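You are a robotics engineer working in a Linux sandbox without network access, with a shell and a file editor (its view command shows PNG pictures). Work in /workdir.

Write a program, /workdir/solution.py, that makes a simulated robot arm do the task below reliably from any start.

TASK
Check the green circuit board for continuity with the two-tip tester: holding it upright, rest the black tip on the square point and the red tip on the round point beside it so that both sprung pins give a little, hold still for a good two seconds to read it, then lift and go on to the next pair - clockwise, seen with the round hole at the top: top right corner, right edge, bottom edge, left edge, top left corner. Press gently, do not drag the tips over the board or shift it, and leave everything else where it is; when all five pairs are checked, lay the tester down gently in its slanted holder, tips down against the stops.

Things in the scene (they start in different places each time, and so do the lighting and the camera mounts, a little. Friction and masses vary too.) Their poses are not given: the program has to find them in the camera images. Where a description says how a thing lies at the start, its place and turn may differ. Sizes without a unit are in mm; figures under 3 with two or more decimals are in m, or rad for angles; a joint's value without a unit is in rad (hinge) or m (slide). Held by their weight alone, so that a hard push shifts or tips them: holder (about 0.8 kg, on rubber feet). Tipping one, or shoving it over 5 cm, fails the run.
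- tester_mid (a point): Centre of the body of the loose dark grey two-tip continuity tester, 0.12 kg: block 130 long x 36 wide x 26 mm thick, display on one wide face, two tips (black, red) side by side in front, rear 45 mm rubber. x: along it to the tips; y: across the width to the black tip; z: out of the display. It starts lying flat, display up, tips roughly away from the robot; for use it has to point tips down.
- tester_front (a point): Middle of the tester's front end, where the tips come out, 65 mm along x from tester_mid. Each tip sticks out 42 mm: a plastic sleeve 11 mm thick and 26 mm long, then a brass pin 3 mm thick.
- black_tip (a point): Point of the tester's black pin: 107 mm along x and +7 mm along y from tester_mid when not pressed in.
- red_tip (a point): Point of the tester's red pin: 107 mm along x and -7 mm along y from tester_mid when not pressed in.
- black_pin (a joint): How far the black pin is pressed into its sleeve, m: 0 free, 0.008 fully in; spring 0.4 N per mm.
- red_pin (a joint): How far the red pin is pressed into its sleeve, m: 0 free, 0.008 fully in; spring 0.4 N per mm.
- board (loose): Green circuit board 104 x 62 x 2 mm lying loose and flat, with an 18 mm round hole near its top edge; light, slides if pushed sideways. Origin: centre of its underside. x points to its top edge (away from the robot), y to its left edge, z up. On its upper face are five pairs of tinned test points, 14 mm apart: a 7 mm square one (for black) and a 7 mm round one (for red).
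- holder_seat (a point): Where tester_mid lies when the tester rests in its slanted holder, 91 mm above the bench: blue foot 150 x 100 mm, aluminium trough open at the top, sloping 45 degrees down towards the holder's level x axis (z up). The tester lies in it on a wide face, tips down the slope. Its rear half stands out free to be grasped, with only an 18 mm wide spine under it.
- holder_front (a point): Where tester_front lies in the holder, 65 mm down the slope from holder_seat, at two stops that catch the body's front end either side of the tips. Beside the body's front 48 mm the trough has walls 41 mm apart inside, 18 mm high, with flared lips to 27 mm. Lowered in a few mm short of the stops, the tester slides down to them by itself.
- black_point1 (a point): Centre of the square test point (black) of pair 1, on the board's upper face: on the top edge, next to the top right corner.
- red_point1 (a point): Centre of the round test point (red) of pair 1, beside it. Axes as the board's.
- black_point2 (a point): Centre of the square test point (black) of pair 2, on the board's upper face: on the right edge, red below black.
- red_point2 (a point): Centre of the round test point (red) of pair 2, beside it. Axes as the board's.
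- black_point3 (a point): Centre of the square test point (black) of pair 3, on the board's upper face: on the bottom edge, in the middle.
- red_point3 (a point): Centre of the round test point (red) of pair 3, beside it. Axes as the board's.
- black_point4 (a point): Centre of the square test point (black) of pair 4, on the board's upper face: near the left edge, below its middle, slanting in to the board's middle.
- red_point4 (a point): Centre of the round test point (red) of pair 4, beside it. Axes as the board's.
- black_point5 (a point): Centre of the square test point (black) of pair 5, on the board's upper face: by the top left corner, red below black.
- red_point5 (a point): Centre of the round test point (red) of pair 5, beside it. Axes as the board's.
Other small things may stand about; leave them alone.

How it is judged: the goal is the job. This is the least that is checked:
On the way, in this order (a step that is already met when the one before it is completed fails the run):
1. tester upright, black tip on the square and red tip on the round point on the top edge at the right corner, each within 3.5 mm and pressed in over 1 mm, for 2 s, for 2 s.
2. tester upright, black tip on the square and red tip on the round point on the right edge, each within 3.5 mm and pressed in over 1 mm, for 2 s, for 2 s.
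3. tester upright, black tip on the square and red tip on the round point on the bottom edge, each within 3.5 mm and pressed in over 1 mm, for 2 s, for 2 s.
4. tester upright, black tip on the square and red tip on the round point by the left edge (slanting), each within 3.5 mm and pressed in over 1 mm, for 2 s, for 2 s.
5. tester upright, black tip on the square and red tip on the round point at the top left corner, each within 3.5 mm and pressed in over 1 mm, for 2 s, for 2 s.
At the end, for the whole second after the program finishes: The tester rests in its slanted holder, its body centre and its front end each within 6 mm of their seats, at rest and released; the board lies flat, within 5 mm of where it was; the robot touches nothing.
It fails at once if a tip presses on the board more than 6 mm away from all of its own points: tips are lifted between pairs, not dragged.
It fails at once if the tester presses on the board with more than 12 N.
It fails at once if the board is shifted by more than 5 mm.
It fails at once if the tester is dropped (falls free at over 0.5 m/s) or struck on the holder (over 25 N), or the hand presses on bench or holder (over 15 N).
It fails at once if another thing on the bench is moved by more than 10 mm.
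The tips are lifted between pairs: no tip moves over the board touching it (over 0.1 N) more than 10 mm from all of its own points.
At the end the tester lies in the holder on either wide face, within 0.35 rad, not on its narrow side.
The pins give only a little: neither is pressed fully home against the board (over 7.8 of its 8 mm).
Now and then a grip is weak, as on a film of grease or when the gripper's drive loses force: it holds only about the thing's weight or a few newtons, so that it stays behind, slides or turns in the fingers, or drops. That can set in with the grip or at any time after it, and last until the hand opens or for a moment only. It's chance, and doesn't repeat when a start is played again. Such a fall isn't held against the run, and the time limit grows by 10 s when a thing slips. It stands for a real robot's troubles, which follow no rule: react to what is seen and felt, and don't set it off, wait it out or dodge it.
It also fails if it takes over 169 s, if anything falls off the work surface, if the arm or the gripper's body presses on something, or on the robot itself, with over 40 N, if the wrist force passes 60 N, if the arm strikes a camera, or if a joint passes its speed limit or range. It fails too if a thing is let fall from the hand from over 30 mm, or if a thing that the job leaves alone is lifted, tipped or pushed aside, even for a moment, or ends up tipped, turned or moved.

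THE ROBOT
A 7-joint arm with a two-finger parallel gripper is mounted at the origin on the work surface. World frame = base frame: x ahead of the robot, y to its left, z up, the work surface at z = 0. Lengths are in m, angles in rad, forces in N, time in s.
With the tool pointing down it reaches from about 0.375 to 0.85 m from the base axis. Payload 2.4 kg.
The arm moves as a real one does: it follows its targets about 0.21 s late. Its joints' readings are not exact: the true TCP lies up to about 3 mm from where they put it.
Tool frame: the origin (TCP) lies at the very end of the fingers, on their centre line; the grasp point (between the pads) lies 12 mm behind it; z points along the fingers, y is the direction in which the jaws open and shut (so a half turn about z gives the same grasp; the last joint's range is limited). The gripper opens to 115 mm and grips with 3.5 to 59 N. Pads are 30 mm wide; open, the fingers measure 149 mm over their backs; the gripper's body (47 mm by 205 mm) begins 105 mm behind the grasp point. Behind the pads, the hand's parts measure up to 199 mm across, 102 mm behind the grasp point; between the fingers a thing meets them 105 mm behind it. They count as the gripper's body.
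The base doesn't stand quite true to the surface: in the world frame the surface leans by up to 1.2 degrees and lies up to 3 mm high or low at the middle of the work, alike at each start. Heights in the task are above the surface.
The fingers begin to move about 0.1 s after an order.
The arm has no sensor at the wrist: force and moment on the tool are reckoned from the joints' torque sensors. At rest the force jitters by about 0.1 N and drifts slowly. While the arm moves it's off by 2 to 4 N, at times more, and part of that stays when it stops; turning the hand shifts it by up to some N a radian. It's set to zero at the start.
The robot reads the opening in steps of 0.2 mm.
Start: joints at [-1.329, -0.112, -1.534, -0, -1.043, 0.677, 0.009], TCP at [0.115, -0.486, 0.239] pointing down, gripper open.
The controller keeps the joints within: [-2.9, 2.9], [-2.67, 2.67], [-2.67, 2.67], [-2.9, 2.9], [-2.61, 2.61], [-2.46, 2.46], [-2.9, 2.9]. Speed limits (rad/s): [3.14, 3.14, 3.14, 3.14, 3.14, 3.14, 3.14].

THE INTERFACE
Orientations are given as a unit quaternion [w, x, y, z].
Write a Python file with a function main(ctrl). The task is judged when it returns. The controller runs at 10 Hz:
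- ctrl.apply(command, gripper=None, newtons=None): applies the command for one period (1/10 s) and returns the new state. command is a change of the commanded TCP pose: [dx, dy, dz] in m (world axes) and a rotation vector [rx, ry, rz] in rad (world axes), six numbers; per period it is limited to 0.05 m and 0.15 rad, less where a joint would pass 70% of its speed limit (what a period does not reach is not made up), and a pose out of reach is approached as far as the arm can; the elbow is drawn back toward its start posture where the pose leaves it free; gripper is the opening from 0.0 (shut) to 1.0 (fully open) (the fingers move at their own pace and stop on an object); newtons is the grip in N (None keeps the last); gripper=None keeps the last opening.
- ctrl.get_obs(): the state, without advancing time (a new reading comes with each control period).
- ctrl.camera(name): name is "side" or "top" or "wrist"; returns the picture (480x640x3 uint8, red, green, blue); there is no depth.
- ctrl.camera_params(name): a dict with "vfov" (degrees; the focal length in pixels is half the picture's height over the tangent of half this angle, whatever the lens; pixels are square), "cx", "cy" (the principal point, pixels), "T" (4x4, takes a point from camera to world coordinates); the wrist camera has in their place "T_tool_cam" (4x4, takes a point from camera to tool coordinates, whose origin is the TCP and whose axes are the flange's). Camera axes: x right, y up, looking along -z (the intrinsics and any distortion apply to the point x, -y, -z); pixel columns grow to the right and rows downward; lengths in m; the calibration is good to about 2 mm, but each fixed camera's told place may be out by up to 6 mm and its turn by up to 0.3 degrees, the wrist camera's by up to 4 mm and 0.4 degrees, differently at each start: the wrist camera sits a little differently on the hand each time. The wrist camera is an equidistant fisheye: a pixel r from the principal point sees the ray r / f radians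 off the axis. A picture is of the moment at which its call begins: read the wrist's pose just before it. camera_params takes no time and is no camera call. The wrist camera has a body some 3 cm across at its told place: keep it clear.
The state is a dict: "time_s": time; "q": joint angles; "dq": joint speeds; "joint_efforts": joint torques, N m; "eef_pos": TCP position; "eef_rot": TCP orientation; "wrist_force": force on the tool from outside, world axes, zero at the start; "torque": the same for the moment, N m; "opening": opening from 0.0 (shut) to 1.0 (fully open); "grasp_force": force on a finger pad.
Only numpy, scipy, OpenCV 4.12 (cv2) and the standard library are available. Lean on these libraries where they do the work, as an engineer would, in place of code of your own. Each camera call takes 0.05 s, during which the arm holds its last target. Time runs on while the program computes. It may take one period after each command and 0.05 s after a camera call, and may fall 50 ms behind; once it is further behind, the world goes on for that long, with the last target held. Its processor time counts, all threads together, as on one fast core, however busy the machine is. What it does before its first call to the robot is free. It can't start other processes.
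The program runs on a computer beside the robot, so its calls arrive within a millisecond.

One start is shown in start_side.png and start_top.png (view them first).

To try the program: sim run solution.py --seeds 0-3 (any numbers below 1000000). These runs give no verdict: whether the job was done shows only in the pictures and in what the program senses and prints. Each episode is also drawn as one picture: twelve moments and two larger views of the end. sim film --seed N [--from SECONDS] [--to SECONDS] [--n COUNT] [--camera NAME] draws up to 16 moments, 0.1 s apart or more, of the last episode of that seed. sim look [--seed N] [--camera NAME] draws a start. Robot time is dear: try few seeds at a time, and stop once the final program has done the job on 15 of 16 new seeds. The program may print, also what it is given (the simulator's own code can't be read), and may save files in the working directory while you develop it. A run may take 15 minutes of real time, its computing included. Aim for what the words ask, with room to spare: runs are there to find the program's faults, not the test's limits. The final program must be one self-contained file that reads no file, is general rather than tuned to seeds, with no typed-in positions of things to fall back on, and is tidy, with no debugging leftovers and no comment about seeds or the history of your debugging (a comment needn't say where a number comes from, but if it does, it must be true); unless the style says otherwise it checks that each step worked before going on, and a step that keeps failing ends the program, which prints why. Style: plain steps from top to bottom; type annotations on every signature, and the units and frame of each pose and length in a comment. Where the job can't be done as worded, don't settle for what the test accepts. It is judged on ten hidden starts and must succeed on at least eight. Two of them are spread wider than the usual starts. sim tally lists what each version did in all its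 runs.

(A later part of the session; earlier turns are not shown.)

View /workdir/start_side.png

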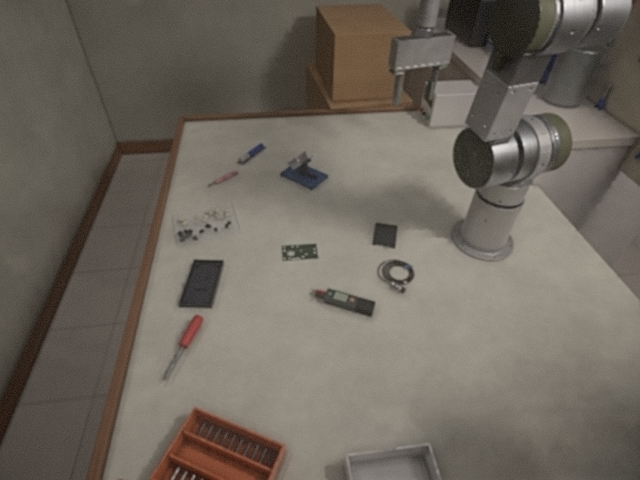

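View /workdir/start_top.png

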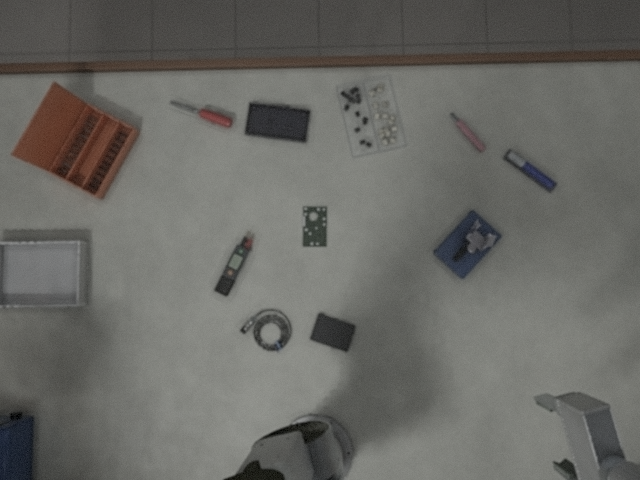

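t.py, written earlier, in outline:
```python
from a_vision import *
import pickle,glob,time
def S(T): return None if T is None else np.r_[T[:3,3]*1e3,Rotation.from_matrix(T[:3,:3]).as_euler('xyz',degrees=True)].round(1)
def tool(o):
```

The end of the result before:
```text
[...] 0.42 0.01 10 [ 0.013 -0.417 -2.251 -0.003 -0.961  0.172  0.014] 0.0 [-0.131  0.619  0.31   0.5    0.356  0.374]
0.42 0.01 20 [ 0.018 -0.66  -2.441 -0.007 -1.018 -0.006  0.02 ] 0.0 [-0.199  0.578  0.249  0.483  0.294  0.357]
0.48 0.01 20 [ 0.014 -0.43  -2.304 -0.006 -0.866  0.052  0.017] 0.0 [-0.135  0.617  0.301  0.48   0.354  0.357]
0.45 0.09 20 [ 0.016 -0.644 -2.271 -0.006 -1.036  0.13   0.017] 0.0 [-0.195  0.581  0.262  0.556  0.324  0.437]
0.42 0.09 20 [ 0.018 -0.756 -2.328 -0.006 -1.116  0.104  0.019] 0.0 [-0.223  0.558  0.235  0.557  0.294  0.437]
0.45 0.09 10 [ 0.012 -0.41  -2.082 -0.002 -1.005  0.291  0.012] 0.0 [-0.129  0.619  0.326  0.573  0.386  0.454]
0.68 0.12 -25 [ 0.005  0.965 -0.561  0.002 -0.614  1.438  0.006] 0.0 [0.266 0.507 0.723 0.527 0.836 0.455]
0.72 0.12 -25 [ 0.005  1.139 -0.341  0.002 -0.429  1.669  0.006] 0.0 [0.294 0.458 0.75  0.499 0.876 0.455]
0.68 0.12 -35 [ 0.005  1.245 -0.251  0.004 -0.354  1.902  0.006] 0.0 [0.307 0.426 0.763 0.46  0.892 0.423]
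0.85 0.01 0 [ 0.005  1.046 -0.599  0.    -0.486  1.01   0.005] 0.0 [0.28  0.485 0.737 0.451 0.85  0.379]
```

```bash
cd /workdir; cat > b_task.py <<'E'


# ---------------------------------------------------------------- the arm

PERIOD = 0.1                        # s
FULL_OPENING = 0.115                # m
SHOULDER = np.array([0, 0, 0.322])  # m, world
WRIST = np.array([0, 0, -0.369])    # m, tool frame: the last pitch joint
POINTING_DOWN = turn(0, np.pi, 0)   # tool in the world, camera on the side away from the robot


class Arm:
    """Smooth moves and pictures on top of the controller."""

    def __init__(self, ctrl: Any) -> None:
        self.ctrl = ctrl
        self.state = ctrl.apply(np.zeros(6), gripper=1.0)
        self.goal = self.pose()     # tool in the world, where the commands so far will bring it
        self.mount = np.array(ctrl.camera_params("wrist")["T_tool_cam"])    # wrist camera in the tool frame

    def pose(self) -> Array:
        """The tool in the world, as the joints tell it."""
        pose = shift(*self.state["eef_pos"])
        pose[:3, :3] = Rotation.from_quat(self.state["eef_rot"], scalar_first=True).as_matrix()
        return pose

    def opening(self) -> float:
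        """Gap between the pads, m."""
        return float(self.state["opening"]) * FULL_OPENING

    def force(self) -> Array:
        """Force on the tool, N, world axes; only its changes over a short time mean much."""
        return np.array(self.state["wrist_force"])

    def step(self, change: Numbers = (0, 0, 0, 0, 0, 0)) -> None:
        """Spend one period changing the goal by a translation (m) and a rotation vector (rad), world axes."""
        self.state = self.ctrl.apply(np.array(change, float))
        self.goal[:3, 3] += change[:3]
        self.goal[:3, :3] = turn(*change[3:])[:3, :3] @ self.goal[:3, :3]

    def wait(self, seconds: float) -> None:
        """Hold the goal."""
        for _ in range(round(seconds / PERIOD)):
            self.step()

    def settle(self) -> None:
        """Wait for the arm to stand still, and take where it stands as the goal."""
        self.wait(0.3)
        for _ in range(10):
            before = self.pose()
            self.step()
            if np.linalg.norm(difference(before, self.pose()) * [1, 1, 1, 0.2, 0.2, 0.2]) < 0.0003:
                break
        self.goal = self.pose()

    def glide(self, target: Array, speed: float = 0.2, watch: Optional[Callable[[], None]] = None) -> None:
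        """Send the tool straight to a world pose at a mean speed (m/s), calling watch after each period."""
        change = difference(self.goal, target)
        length = max(np.linalg.norm(change[:3]), 0.3 * np.linalg.norm(change[3:]))
        count = int(length / speed / PERIOD + 2 + min(length / 0.02, 2))
        for share in np.diff(-np.cos(np.linspace(0, np.pi, count + 1)) / 2):
            self.step(change * share)
            if watch is not None:
                watch()

    def move(self, target: Array, speed: float = 0.2, watch: Optional[Callable[[], None]] = None) -> None:
        """Glide to a world pose and check that the tool got there."""
        for _ in range(4):
            self.glide(target, speed, watch)
            self.settle()
            miss = difference(self.goal, target)
            if np.linalg.norm(miss[:3]) < 0.004 and np.linalg.norm(miss[3:]) < 0.015:
                return
        raise Failure(f"the arm cannot reach {target[:3, 3].round(3)}")

    def set_jaws(self, gap: float, newtons: Optional[float] = None) -> None:
        """Order a gap between the pads (m) without waiting for it."""
        self.state = self.ctrl.apply(np.zeros(6), gripper=gap / FULL_OPENING, newtons=newtons)

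    def wait_for_jaws(self) -> None:
        """Wait until the fingers have stopped."""
        self.wait(0.2)
        for _ in range(25):
            before = self.opening()
            self.step()
            if abs(self.opening() - before) < 0.0003:
                return

    def look(self, name: str = "wrist") -> View:
        """Take a picture."""
        params = self.ctrl.camera_params(name)
        self.state = self.ctrl.get_obs()
        camera = self.pose() @ self.mount if name == "wrist" else np.array(params["T"])
        return make_view(self.ctrl.camera(name), params, camera)


def raised(pose: Array, height: float) -> Array:
    """A world pose moved up by height, m."""
    return shift(0, 0, height) @ pose


def strain(tool: Array) -> float:
    """How far (m) a world pose of the tool puts the wrist outside the zone in which the arm moves freely."""
    wrist = carry(tool, WRIST)
    return max(0.37 - np.hypot(wrist[0], wrist[1]), np.linalg.norm(wrist - SHOULDER) - 0.83, 0.0)


# ---------------------------------------------------------------- surveying the bench

BENCH_MIDDLE = (0.55, 0.0)      # m, world: middle of the area searched in the top picture
BENCH_HALF = (0.33, 0.58)       # m, its half length and half width
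SEAT = shift(-0.003, 0, 0.091 - FOOT_HEIGHT) @ turn(0, np.pi / 4, 0)    # resting tester in the holder frame


def calibrate_camera(arm: Arm) -> None:
    """Correct the wrist camera's told place by where it sees the open fingers."""
    for _ in range(3):
        view, tool = arm.look(), arm.pose()
        seen, share = fit(view, FINGERS, tool, (0.004, 0.004, 0.004, 1e-6, 1e-6, 1e-6), (12, 6, 2))
        if share > 0.6:
            arm.mount = np.linalg.inv(seen) @ tool @ arm.mount
            return
    raise Failure("the wrist camera does not see the fingers where they should be")


def look_down_on(arm: Arm, thing: Array, height: float) -> View:
    """Picture from straight above a thing (world pose), with the TCP at a height (m) above the world's origin."""
    bearing = np.arctan2(thing[1, 3], thing[0, 3])
    above = shift(thing[0, 3], thing[1, 3], height) @ turn(0, 0, 0.5 * bearing) @ POINTING_DOWN
    arm.move(above @ shift(0.06, -0.015, 0), speed=0.25)
    return arm.look()


def measure_plate(view: View, rough: Array, weights: Array, size: Numbers, rim: Array) -> Optional[Array]:
    """World pose of the board or of the holder's foot in a close picture, given a rough one."""
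    found = find_plate(view, weights, size, shift(*rough[:3, 3]), (0.12, 0.12), 0.001)
    if found is None:
        return None
    pose, share = fit(view, rim, found, ON_BENCH)
    return pose if share > 0.6 else None


def measure_holder(arm: Arm, rough: Array) -> Array:
    """World pose of the holder, given a rough one."""
    for height in (0.17, 0.20, 0.23):
        holder = measure_plate(look_down_on(arm, rough, height), rough, BLUE, FOOT_SIZE, FOOT_RIM)
        if holder is not None:
            return holder
    raise Failure("the holder cannot be made out from close by")


def measure_board(arm: Arm, rough: Array) -> tuple[Array, list[Array]]:
    """World pose of the board, given a rough one, and the poses of its five pairs in the board frame."""
    for height in (0.15, 0.17, 0.20):
        view = look_down_on(arm, rough, height)
        board = measure_plate(view, rough, GREEN, BOARD_SIZE, BOARD_RIM)
        pairs = [] if board is None else find_pairs(view, board)
        if len(pairs) == 5:
            return board, pairs
    raise Failure("the five pairs of test points cannot be made out")


def measure_lying_tester(arm: Arm, rough: Array) -> Array:
    """World pose of the tester on the bench, given a rough one."""
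    for height in (0.15, 0.18):
        view = look_down_on(arm, rough, height)
        found = find_lying_tester(view, shift(*rough[:3, 3]), (0.13, 0.13), 0.0015)
        if found is not None:
            tester, share = fit(view, TESTER_OUTLINE[face_up(found)], found, ON_BENCH)
            if share > 0.6:
                return tester
    raise Setback("the tester cannot be made out from close by")


# ---------------------------------------------------------------- holding the tester

GRIP_FORCE = 50.0       # N
TESTER_WIDTH = 0.036    # m
JAWS_APART = 0.062      # m, gap for going round the tester
IN_HAND = (0.006, 0.002, 0.006, 0.015, 0.08, 0.015)     # slack of the gripped tester: m along, rad about its axes
UPRIGHT = turn(0, np.pi / 2, 0) @ shift(*-TIPS)         # tester in a pair's frame, tips just touching


def bench_grip(angle: float) -> Array:
    """Tool in the tester frame for picking off the bench, at an angle (rad) from the tester's axis."""
    return shift(-0.010, 0, -0.009 + 0.015 * abs(np.cos(angle)) + 0.002) @ turn(0, np.pi / 2 + angle, 0)


def working_grip(angle: float) -> Array:
    """Tool in the tester frame for the checks, at an angle (rad) from the tester's axis."""
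    return shift(-0.021, 0, 0) @ turn(0, np.pi / 2 + angle, 0) @ shift(0, 0, 0.018)


def easiest(grip: Callable[[float], Array], degrees: Sequence[float], testers: list[Array]) -> Array:
    """The grip that strains the arm least at all these world poses of the tester; earlier angles win a tie."""
    grips = [grip(np.radians(angle)) for angle in degrees]
    return min(grips, key=lambda tool: max(strain(tester @ tool) for tester in testers))


class Hand:
    """The tester between the fingers."""

    def __init__(self, arm: Arm, tester: Array) -> None:
        """Close on the tester, whose world pose is given."""
        self.arm = arm
        self.held = np.linalg.inv(arm.pose()) @ tester      # tester in the tool frame
        arm.set_jaws(0.0, GRIP_FORCE)
        arm.wait_for_jaws()
        self.feel()
        self.see(arm.look())

    def feel(self) -> None:
        """Check that the fingers still have the tester's width between them."""
        if abs(self.arm.opening() - TESTER_WIDTH) > 0.006:
            raise Setback("the tester is not between the fingers")

    def see(self, view: View) -> Array:
        """Measure the tester in the hand from a wrist picture, and return its world pose."""
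        tool = view.camera @ np.linalg.inv(self.arm.mount)
        tester, share = fit(view, TESTER_OUTLINE[1], tool @ self.held, IN_HAND)
        self.held = np.linalg.inv(tool) @ tester
        DBG('held', self.held, share)
        return tester

    def tool_for(self, tester: Array) -> Array:
        """World pose of the tool that puts the tester at a world pose."""
        return tester @ np.linalg.inv(self.held)


def pick_up(arm: Arm, tester: Array, seat: Array) -> Hand:
    grip = easiest(bench_grip, (75, 70, 80, 65, 85, 90, 60), [tester, seat])
    arm.set_jaws(JAWS_APART)
    arm.move(raised(tester @ grip, 0.045))
    tester, share = fit(arm.look(), TESTER_OUTLINE[1], tester, ON_BENCH)
    DBG('tester near', tester, share)
    arm.move(tester @ grip, 0.08)
    hand = Hand(arm, tester)
    arm.move(raised(arm.goal, 0.03), 0.1)
    hand.see(arm.look())
    arm.glide(raised(arm.goal, 0.17))
    return hand


def lay_in_holder(arm: Arm, hand: Hand, holder: Array) -> Array:
    short = SEAT @ shift(-0.004, 0, 0)
    arm.glide(hand.tool_for(raised(holder @ short, 0.13)))
    arm.move(hand.tool_for(raised(holder @ short, 0.045)), 0.12)
    view = arm.look()
    hand.see(view)
    holder, share = fit(view, FOOT_RIM, holder, (0.003, 0.003, 0.003, 0.005, 0.005, 0.01))
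    DBG('holder', holder, share)
    arm.move(hand.tool_for(raised(holder @ short, 0.010)), 0.06)
    hand.see(arm.look())
    for i in range(26):
        arm.step((0, 0, -0.0005, 0, 0, 0))
        if i == 6:
            base = arm.force()
        if i > 6 and np.linalg.norm(arm.force() - base) > 3:
            break
    DBG('touch', np.linalg.inv(holder) @ arm.pose() @ hand.held, i)
    arm.settle()
    hand.see(arm.look())
    arm.set_jaws(JAWS_APART)
    arm.wait_for_jaws()
    tester, share = fit(arm.look(), TESTER_OUTLINE[1], holder @ SEAT, IN_HAND)
    DBG('seated', np.linalg.inv(holder) @ tester, share)
    return tester


def main(ctrl: Any) -> None:
    arm = Arm(ctrl)
    calibrate_camera(arm)
    top = arm.look("top")
    holder = find_plate(top, BLUE, FOOT_SIZE, shift(*BENCH_MIDDLE, FOOT_HEIGHT), BENCH_HALF, 0.0025)
    board = find_plate(top, GREEN, BOARD_SIZE, shift(*BENCH_MIDDLE, 0.002), BENCH_HALF, 0.0025)
    tester = find_lying_tester(top, shift(*BENCH_MIDDLE, HALF_THICKNESS), BENCH_HALF, 0.0025)
    holder = measure_holder(arm, holder)
    DBG('holder', holder)
    board, pairs = measure_board(arm, board)
    DBG('board', board, [S(p)[[0, 1, 5]] for p in pairs])
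    outline = board_outline(pairs)
    tester = measure_lying_tester(arm, tester)
    DBG('tester', tester)
    hand = pick_up(arm, tester, holder @ SEAT)
    tester = lay_in_holder(arm, hand, holder)
    grip = easiest(working_grip, (28, 25, 31, 22, 34, 37, 40), [tester] + [board @ p @ UPRIGHT for p in pairs])
    arm.move(tester @ grip)
    tester, share = fit(arm.look(), TESTER_OUTLINE[1], tester, IN_HAND)
    DBG('seated', np.linalg.inv(holder) @ tester, share)
    hand = Hand(arm, tester)
    arm.move(raised(arm.goal, 0.03), 0.1)
    hand.see(arm.look())
    arm.glide(raised(arm.goal, 0.11))
    arm.glide(hand.tool_for(raised(board @ pairs[0] @ UPRIGHT, 0.13)))
    for pair in pairs:
        for h in (0.02, 0.009):
            arm.move(hand.tool_for(raised(board @ pair @ UPRIGHT, h)))
            view = arm.look()
            hand.see(view)
            board, share = fit(view, outline, board, ON_BENCH)
            DBG('board', board, share)
        arm.glide(hand.tool_for(raised(board @ pair @ UPRIGHT, 0.008)))
        arm.settle()
        for i in range(24):
            arm.step((0, 0, -0.0005, 0, 0, 0))
            if i == 6:
                base = arm.force()
            if i > 6 and arm.force()[2] - base[2] > 4:
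                break
        arm.wait(0.8)
        view = arm.look()
        tester = hand.see(view)
        seen, share = fit(view, outline, board, ON_BENCH)
        DBG('pressed', np.linalg.inv(seen @ pair) @ tester @ np.linalg.inv(UPRIGHT), share)
        arm.wait(0.5)
        arm.glide(raised(arm.goal, 0.024), 0.1)
    arm.glide(raised(arm.goal, 0.11))
    lay_in_holder(arm, hand, holder)
    arm.move(arm.goal @ shift(0, 0, -0.1))
E
cat > c_rec.py <<'E'


import pickle, os, time as _t
_main = main
_REC = {'log': [], 'shots': [], 'dbg': []}
def S(T): return np.r_[T[:3,3]*1e3,Rotation.from_matrix(T[:3,:3]).as_rotvec(degrees=True)].round(1)
def DBG(n, T=None, *a):
    t = _REC['log'][-1][0]['time_s']
    _REC['dbg'].append((t, n, None if T is None else T.copy(), a, len(_REC['shots']) - 1))
    print(f"{t:6.1f} #{len(_REC['shots'])-1}", n, '' if T is None else S(T), *[round(x,2) if isinstance(x,float) else x for x in a])
class _C:
    def __init__(s, c): s.c = c
    def apply(s, cmd, **k):
        o = s.c.apply(cmd, **k); _REC['log'].append((o, np.array(cmd), k)); return o
    def get_obs(s): return s.c.get_obs()
    def camera_params(s, n): return s.c.camera_params(n)
    def camera(s, n):
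        o = s.c.get_obs(); im = s.c.camera(n); _REC['shots'].append((o, n, im)); return im
def main(ctrl):
    np.set_printoptions(precision=3, suppress=True, linewidth=200)
    try: _main(_C(ctrl))
    finally:
        _REC['par'] = {n: ctrl.camera_params(n) for n in ('top', 'side', 'wrist')}
        name = f"d/run{len([f for f in os.listdir('d') if f.startswith('run')]):03d}_{os.getpid()}.pkl"
        print('saved', name); pickle.dump(_REC, open(name, 'wb'))
E
cat a_vision.py b_task.py c_rec.py > dev.py; sim run dev.py --seeds 1
```

```text
seed 1: ran (87.31 s, 0.21 s of it while the program computed)
  peaks (forces smoothed over 0.04 s; joint_speed as a share of its limit): {'wrist_N': 5.75, 'joint_speed': 0.35}
  printed:
       3.6 #2 holder [ 546.2 -340.1    2.6    0.5   -0.6  -17.5]
       6.0 #3 board [592.2 -13.7   0.8   0.1  -0.1  17.2] [array([ 45. , -16. ,  -0.3]), array([ 12.9, -24. , -89.7]), array([-44.3,   0.1,   0.2]), array([-13.1,  17.1, -44.8]), array([ 39. ,  24.1, -90.1])]
       7.7 #4 tester [517.9 185.2  13.3   0.3   0.4 -20.4]
       9.7 #5 tester near [517.8 186.   13.5   0.3   0.5 -20.7] 0.94
      11.6 #6 held [ -10.2   -0.2    2.6   -0.  -166.4    2.7] 0.84
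      12.7 #7 held [ -10.3   -0.2    2.6    0.  -166.4    2.7] 0.87
      18.6 #8 held [ -10.2   -0.5    4.8   -0.5 -168.     1.8] 0.73
      18.6 #8 holder [ 546.5 -339.6    4.3    0.8    1.9  -17.6] 0.69
      19.8 #9 held [ -10.2   -0.6    4.9   -0.2 -167.8   -0.1] 0.78
      22.5 #9 touch [-6.2 -0.  81.9 -1.3 45.2  0.2] 25
      22.9 #10 held [ -10.2   -0.7    4.7   -0.4 -168.2   -0.6] 0.78
      23.5 #11 seated [-9.3  0.  80.2 -1.  40.3  0.2] 0.82
      26.1 #12 seated [-2.2  0.1 75.4 -1.1 42.3 -0.3] 0.75
      26.6 #13 held [ -11.4   -1.     8.1    0.2 -118.5    0.1] 0.78
      28.4 #14 held [ -11.7   -1.     6.9   -0.  -118.1   -0.4] 0.84
      33.0 #15 held [ -12.5   -1.     4.5   -0.6 -118.1   -0.5] 0.78
      33.0 #15 board [592.1 -13.9   1.1   1.8  -0.1  17.1] 0.69
      33.9 #16 held [ -12.6   -1.     4.    -0.7 -117.9   -0.4] 0.8
      33.9 #16 board [592.  -14.    1.3   0.8   0.1  17.2] 0.65
      38.0 #17 held [ -12.4   -1.     4.7   -0.5 -118.1   -0.6] 0.78
      38.0 #17 pressed [-0.4 -0.7 -4.2 -1.3 -0.5 -0. ] 0.62
      42.7 #18 held [ -13.6   -0.3   -0.9   -0.3 -117.4   -0.4] 0.73
      42.7 #18 board [592.3 -13.5   0.6   0.9  -0.   17.1] 0.7
      44.3 #19 held [ -13.6   -0.2   -1.4    0.  -117.3    0.2] 0.78
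      44.3 #19 board [592.4 -13.7   0.8   0.8  -0.1  17.1] 0.72
      48.2 #20 held [ -13.7   -0.    -1.8    0.5 -117.4    1.2] 0.74
      48.2 #20 pressed [ 1.1  1.1 -2.7  0.4 -0.2 -1.2] 0.69
      52.4 #21 held [ -13.    -0.6    2.1    0.1 -117.4    0.8] 0.89
      52.4 #21 board [592.2 -13.5   1.2   0.8  -0.1  17.2] 0.99
      53.4 #22 held [ -13.1   -0.5    1.8    0.1 -117.1    0.6] 0.89
      53.4 #22 board [592.3 -13.4   1.4   1.   -0.1  17.2] 0.99
      57.6 #23 held [ -13.2   -0.3    1.3    0.3 -117.     0.6] 0.86
      57.6 #23 pressed [-0.2  0.3 -3.6 -0.   0.2 -0.1] 0.9
      60.7 #24 held [ -13.8    0.    -2.4    0.4 -117.     0.8] 0.83
      60.7 #24 board [592.7 -13.6   1.8   1.   -0.2  17.2] 0.97
      61.5 #25 held [ -13.7    0.    -2.5    0.4 -117.     0.7] 0.81
      61.5 #25 board [592.7 -13.6   1.8   1.   -0.3  17.1] 0.96
      65.4 #26 held [ -13.8    0.1   -2.7    0.6 -117.     1. ] 0.81
      65.4 #26 pressed [-0.5 -0.5 -5.1 -0.1  0.3 -0.4] 0.94
      68.7 #27 held [ -13.8   -0.    -2.1    0.5 -117.2    1. ] 0.83
      68.7 #27 board [592.8 -13.8   1.1   0.9  -0.2  17.2] 0.96
      69.7 #28 held [ -13.7   -0.1   -1.7    0.2 -117.3    0.7] 0.82
      69.7 #28 board [592.9 -13.9   1.3   0.9  -0.2  17.1] 0.91
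      73.5 #29 held [ -13.7   -0.    -2.     0.5 -117.2    1.2] 0.82
      73.5 #29 pressed [-0.   0.1 -3.4  0.2  0.3 -0.5] 0.87
      79.4 #30 held [ -11.6   -1.     7.2    0.1 -118.1   -0.5] 0.85
      79.4 #30 holder [ 546.1 -340.6    3.2    0.4   -0.4  -17.3] 0.46
      80.5 #31 held [ -11.4   -1.     8.     0.1 -118.2   -0.3] 0.85
      83.2 #31 touch [-6.   0.1 80.7  0.2 44.9 -0. ] 25
      83.6 #32 held [ -11.4   -1.1    8.5    0.1 -118.3   -0.5] 0.78
      84.2 #33 seated [-2.9  1.1 73.1 -2.4 45.1  0.3] 0.75
    saved d/run000_5029.pkl
seed 1 drawn, picture: /workdir/pics/film_13_1.png
1 run
```

```bash
cd /workdir; cat > sh.py <<'E'
import sys,glob,pickle
from t import *
def load(k): return pickle.load(open(glob.glob(f'd/run{int(k):03d}*')[0],'rb'))
def G(i): return (255*(i/255.)**.7).astype('uint8')[...,::-1]
if __name__=='__main__':
    d=load(sys.argv[1]);ids=[int(a) for a in sys.argv[2].split(',')];x,y,w,h,k=[int(a) for a in sys.argv[3].split(',')]
    o=[cv2.putText(cv2.resize(G(d['shots'][i][2])[y:y+h,x:x+w],None,fx=k,fy=k,interpolation=cv2.INTER_CUBIC),str(i),(5,25),0,.8,(0,255,255),2) for i in ids]
    n=max(1,1700//(w*k));o+=[o[0]*0]*(-len(o)%n if len(o)>n else 0)
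    cv2.imwrite('m.png',np.vstack([np.hstack(o[i:i+n]) for i in range(0,len(o),n)]))
E
python3 sh.py 0 6,8,10,11,12,13,16,17,20,22,23,26,29,32,33 260,60,170,320,2
python3 - <<'E'
from sh import *
d=load(0);L=d['log']
import matplotlib
E
python3 - <<'E'
from sh import *
d=load(0);L=d['log']
i=0
while i<len(L):
    if abs(L[i][1][2]+.0005)<1e-9:
        j=i
        while abs(L[j][1][2]+.0005)<1e-9:j+=1
        print('t',L[i][0]['time_s'])
        for n,f in(('z',lambda o:(L[i-1][0]['eef_pos'][2]-o['eef_pos'][2])*1e3),('Fz',lambda o:o['wrist_force'][2]),('Fx',lambda o:o['wrist_force'][0])):print(n.ljust(2),' '.join(f'{f(l[0]):5.1f}' for l in L[i-1:j+9]))
        i=j
    i+=1
print([(round(l[0]['time_s'],1),round(l[0]['opening']*115,1),round(l[0]['grasp_force'],1)) for l in L if 10.5<l[0]['time_s']<12.5 or 26<l[0]['time_s']<28])
E
```

View /workdir/m.png

View /workdir/pics/film_13_1.png

```text
t 19.9917
z    0.0   0.0   0.1   0.2   0.4   1.0   2.1   2.8   3.3   4.2   4.8   5.1   5.5   5.9   6.3   6.8   7.3   8.0   8.6   9.1   9.6  10.2  10.7  11.2  11.7  12.0  12.1  12.3  12.5  12.6  12.6  12.7  15.1  15.7  15.5  15.6
Fz  -3.9  -4.0  -4.2  -4.1  -4.2  -4.0  -4.4  -3.8  -3.4  -3.4  -3.6  -3.5  -3.4  -3.6  -3.6  -3.4  -3.3  -3.3  -3.2  -3.3  -3.1  -3.3  -3.2  -3.2  -3.0  -2.1  -0.8   0.5   1.8   2.7   3.7   4.6  -1.8  -1.8  -1.6  -1.9
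Fx   2.8   2.8   2.7   2.6   2.5   2.9   3.1   3.5   3.3   3.2   3.3   3.4   3.4   3.6   3.6   3.5   3.2   3.6   3.3   3.5   3.3   3.2   3.3   3.2   3.3   3.2   3.0   2.7   2.6   2.4   2.2   2.0   3.3   3.4   3.2   3.4
t 34.9417
z    0.0  -0.1  -0.0   0.1   0.2   0.6   1.0   1.3   1.6   1.9   2.2   2.5   3.1   4.5   5.4   6.0   6.6   7.1   7.6   8.1   8.6   9.1   9.6  10.1  10.6  11.1  11.5  11.6  11.6  11.7  11.8  11.8  11.9  11.9
Fz  -3.4  -3.4  -3.5  -3.3  -3.0  -3.0  -2.9  -2.8  -2.8  -2.6  -2.5  -2.3  -1.8  -2.2  -2.1  -2.0  -1.9  -2.2  -2.2  -2.0  -2.1  -1.9  -1.9  -2.0  -2.1  -2.2  -2.2  -2.2  -2.3  -2.3  -2.4  -2.4  -2.4  -2.5
Fx   0.8   0.8   0.8   0.7   0.6   0.6   0.5   0.4   0.5   0.3   0.3   0.3   0.4   0.4   0.3   0.3   0.3   0.3   0.5   0.5   0.5   0.5   0.7   0.6   0.7   0.8   0.9   0.8   0.9   0.9   0.9   0.8   0.8   0.9
t 45.0917
z    0.0  -0.1  -0.1   0.0   0.6   1.2   1.6   2.1   2.5   2.9   3.3   3.7   4.1   4.5   4.8   5.6   6.5   7.2   7.7   8.3   8.8   9.3   9.8  10.2  10.6  11.1  11.5  11.6  11.7  11.8  11.9  11.9  12.0  12.0
Fz  -4.2  -4.3  -4.3  -4.0  -4.1  -4.0  -3.9  -3.8  -3.9  -3.8  -3.6  -3.7  -3.8  -3.5  -3.3  -3.3  -3.6  -3.4  -3.4  -3.3  -3.2  -3.2  -2.9  -2.6  -2.3  -1.7  -1.5  -1.4  -1.2  -1.1  -1.1  -1.0  -0.9  -0.7
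Fx   0.7   0.7   0.6   0.6   1.1   1.0   0.9   0.8   0.9   0.6   0.5   0.2   0.2   0.2   0.1   0.3   0.4   0.6   0.7   0.8   0.7   0.7   0.6   0.6   0.4   0.4   0.5   0.5   0.5   0.7   0.7   0.8   0.9   1.1
t 54.5417
z    0.0   0.1   0.1   0.4   0.6   1.0   1.3   1.7   2.0   2.3   2.6   2.9   3.7   4.8   5.7   6.3   6.8   7.3   7.9   8.4   8.9   9.4   9.9  10.4  10.9  11.3  11.6  11.7  11.8  11.8  11.8  11.9  11.9  11.9
Fz  -3.7  -3.7  -3.7  -3.8  -3.7  -3.6  -3.6  -3.4  -3.4  -3.3  -3.2  -3.2  -3.0  -2.8  -2.9  -2.9  -2.7  -2.8  -2.5  -2.6  -2.7  -2.8  -2.9  -2.9  -2.8  -2.2  -2.2  -2.1  -2.1  -2.1  -2.0  -2.0  -1.9  -1.9
Fx   0.8   0.8   1.0   1.0   0.9   1.0   1.1   1.0   0.9   1.0   0.9   1.0   1.1   1.4   1.2   1.2   1.3   1.3   1.3   1.1   1.2   1.5   1.6   1.5   1.4   1.4   1.4   1.3   1.3   1.4   1.4   1.3   1.4   1.4
t 62.2917
z    0.0   0.1   0.2   0.6   1.2   1.7   2.1   2.6   3.2   3.6   4.2   4.7   5.2   5.7   6.2   6.7   7.2   7.6   8.0   8.5   8.9   9.4   9.9  10.4  10.9  11.4  11.7  11.9  12.0  12.0  12.1  12.1  12.2  12.2
Fz  -2.8  -2.8  -2.9  -2.8  -3.0  -2.8  -3.0  -3.2  -3.4  -3.4  -3.4  -3.5  -3.5  -3.6  -3.6  -3.5  -3.5  -3.2  -2.8  -2.6  -2.1  -1.7  -1.0  -0.4   0.0   0.4   0.6   0.8   0.9   1.0   0.9   1.0   1.0   1.1
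Fx   1.8   1.8   1.7   1.8   1.9   2.0   2.2   2.2   2.5   2.3   2.4   2.6   2.5   2.6   2.6   2.7   2.8   2.9   2.8   3.0   2.9   2.8   2.8   2.9   2.8   2.9   2.9   3.0   2.9   3.0   2.9   2.9   2.9   2.9
t 70.4417
z    0.0   0.1   0.1   0.2   0.2   0.4   1.0   1.9   2.5   3.1   3.6   4.1   4.6   5.1   5.6   6.1   6.6   7.1   7.5   8.0   8.5   9.0   9.4   9.8  10.3  10.8  11.1  11.3  11.4  11.5  11.6  11.6  11.7  11.8
Fz  -2.1  -2.3  -2.1  -2.2  -2.4  -2.3  -2.3  -2.2  -2.2  -2.4  -2.4  -2.4  -2.5  -2.5  -2.5  -2.5  -2.4  -2.4  -2.2  -2.1  -2.1  -1.7  -1.1  -0.7  -0.4   0.2   0.4   0.6   0.8   0.8   0.7   0.8   0.7   0.7
Fx   1.0   0.9   1.0   0.9   0.8   1.0   1.1   1.3   1.2   1.2   1.2   1.1   1.2   1.5   1.6   1.6   1.7   1.6   1.6   1.5   1.4   1.6   1.5   1.6   1.6   1.8   1.7   1.8   1.7   1.6   1.5   1.5   1.4   1.6
t 80.6917
z    0.0   0.1   0.2   1.0   1.5   1.9   2.4   2.9   3.4   3.9   4.4   4.9   5.4   5.9   6.4   6.9   7.4   7.9   8.4   8.9   9.4   9.9  10.4  10.9  11.4  11.9  12.4  12.9  13.3  13.4  13.3  13.4  12.7  13.2  12.8  13.1
Fz  -0.2  -0.2   0.1  -0.3  -0.2  -0.1  -0.0   0.1   0.1   0.1   0.1   0.1   0.2   0.2   0.0   0.2   0.3   0.2   0.0  -0.2  -0.1   0.0   0.2   0.2  -0.1  -0.0  -0.2  -0.3  -0.5  -0.6  -0.6  -0.7   0.4   0.0   0.4   0.1
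Fx   1.2   1.2   1.3   1.2   1.0   1.2   1.0   1.2   1.2   1.1   1.1   1.1   1.2   1.0   1.1   1.1   1.0   0.8   0.8   0.9   0.6   0.7   0.9   0.8   1.0   1.1   1.3   1.5   1.3   1.3   1.2   1.2   1.2   1.1   1.3   1.0
[(10.6, 62.0, 0.0), (10.7, 62.0, 0.0), (10.8, 62.0, 0.0), (10.9, 62.0, 0.0), (11.0, 62.0, 0.0), (11.1, 62.0, 0.0), (11.2, 62.0, 0.0), (11.3, 54.4, 0.0), (11.4, 42.6, 0.0), (11.5, 35.6, 50.0), (11.6, 35.6, 50.0), (11.7, 35.6, 50.0), (11.8, 35.6, 50.0), (11.9, 35.6, 50.0), (12.0, 35.6, 50.0), (12.1, 35.6, 50.0), (12.2, 35.6, 50.0), (12.3, 35.6, 50.0), (12.4, 35.6, 50.0), (26.1, 62.0, 0.0), (26.2, 62.0, 0.0), (26.3, 54.4, 0.0), (26.4, 42.6, 0.0), (26.5, 35.6, 50.0), (26.6, 35.6, 50.0), (26.8, 35.6, 50.0), (26.9, 35.6, 50.0), (27.0, 35.6, 50.0), (27.1, 35.6, 50.0), (27.2, 35.6, 50.0), (27.3, 35.6, 50.0), (27.4, 35.6, 50.0), (27.5, 35.6, 50.0), (27.6, 35.6, 50.0), (27.7, 35.6, 50.0), (27.8, 35.6, 50.0), (27.9, 35.6, 50.0), (28.0, 35.6, 50.0)]
Traceback (most recent call last):
  File "<stdin>", line 3, in <module>
ModuleNotFoundError: No module named 'matplotlib'
```

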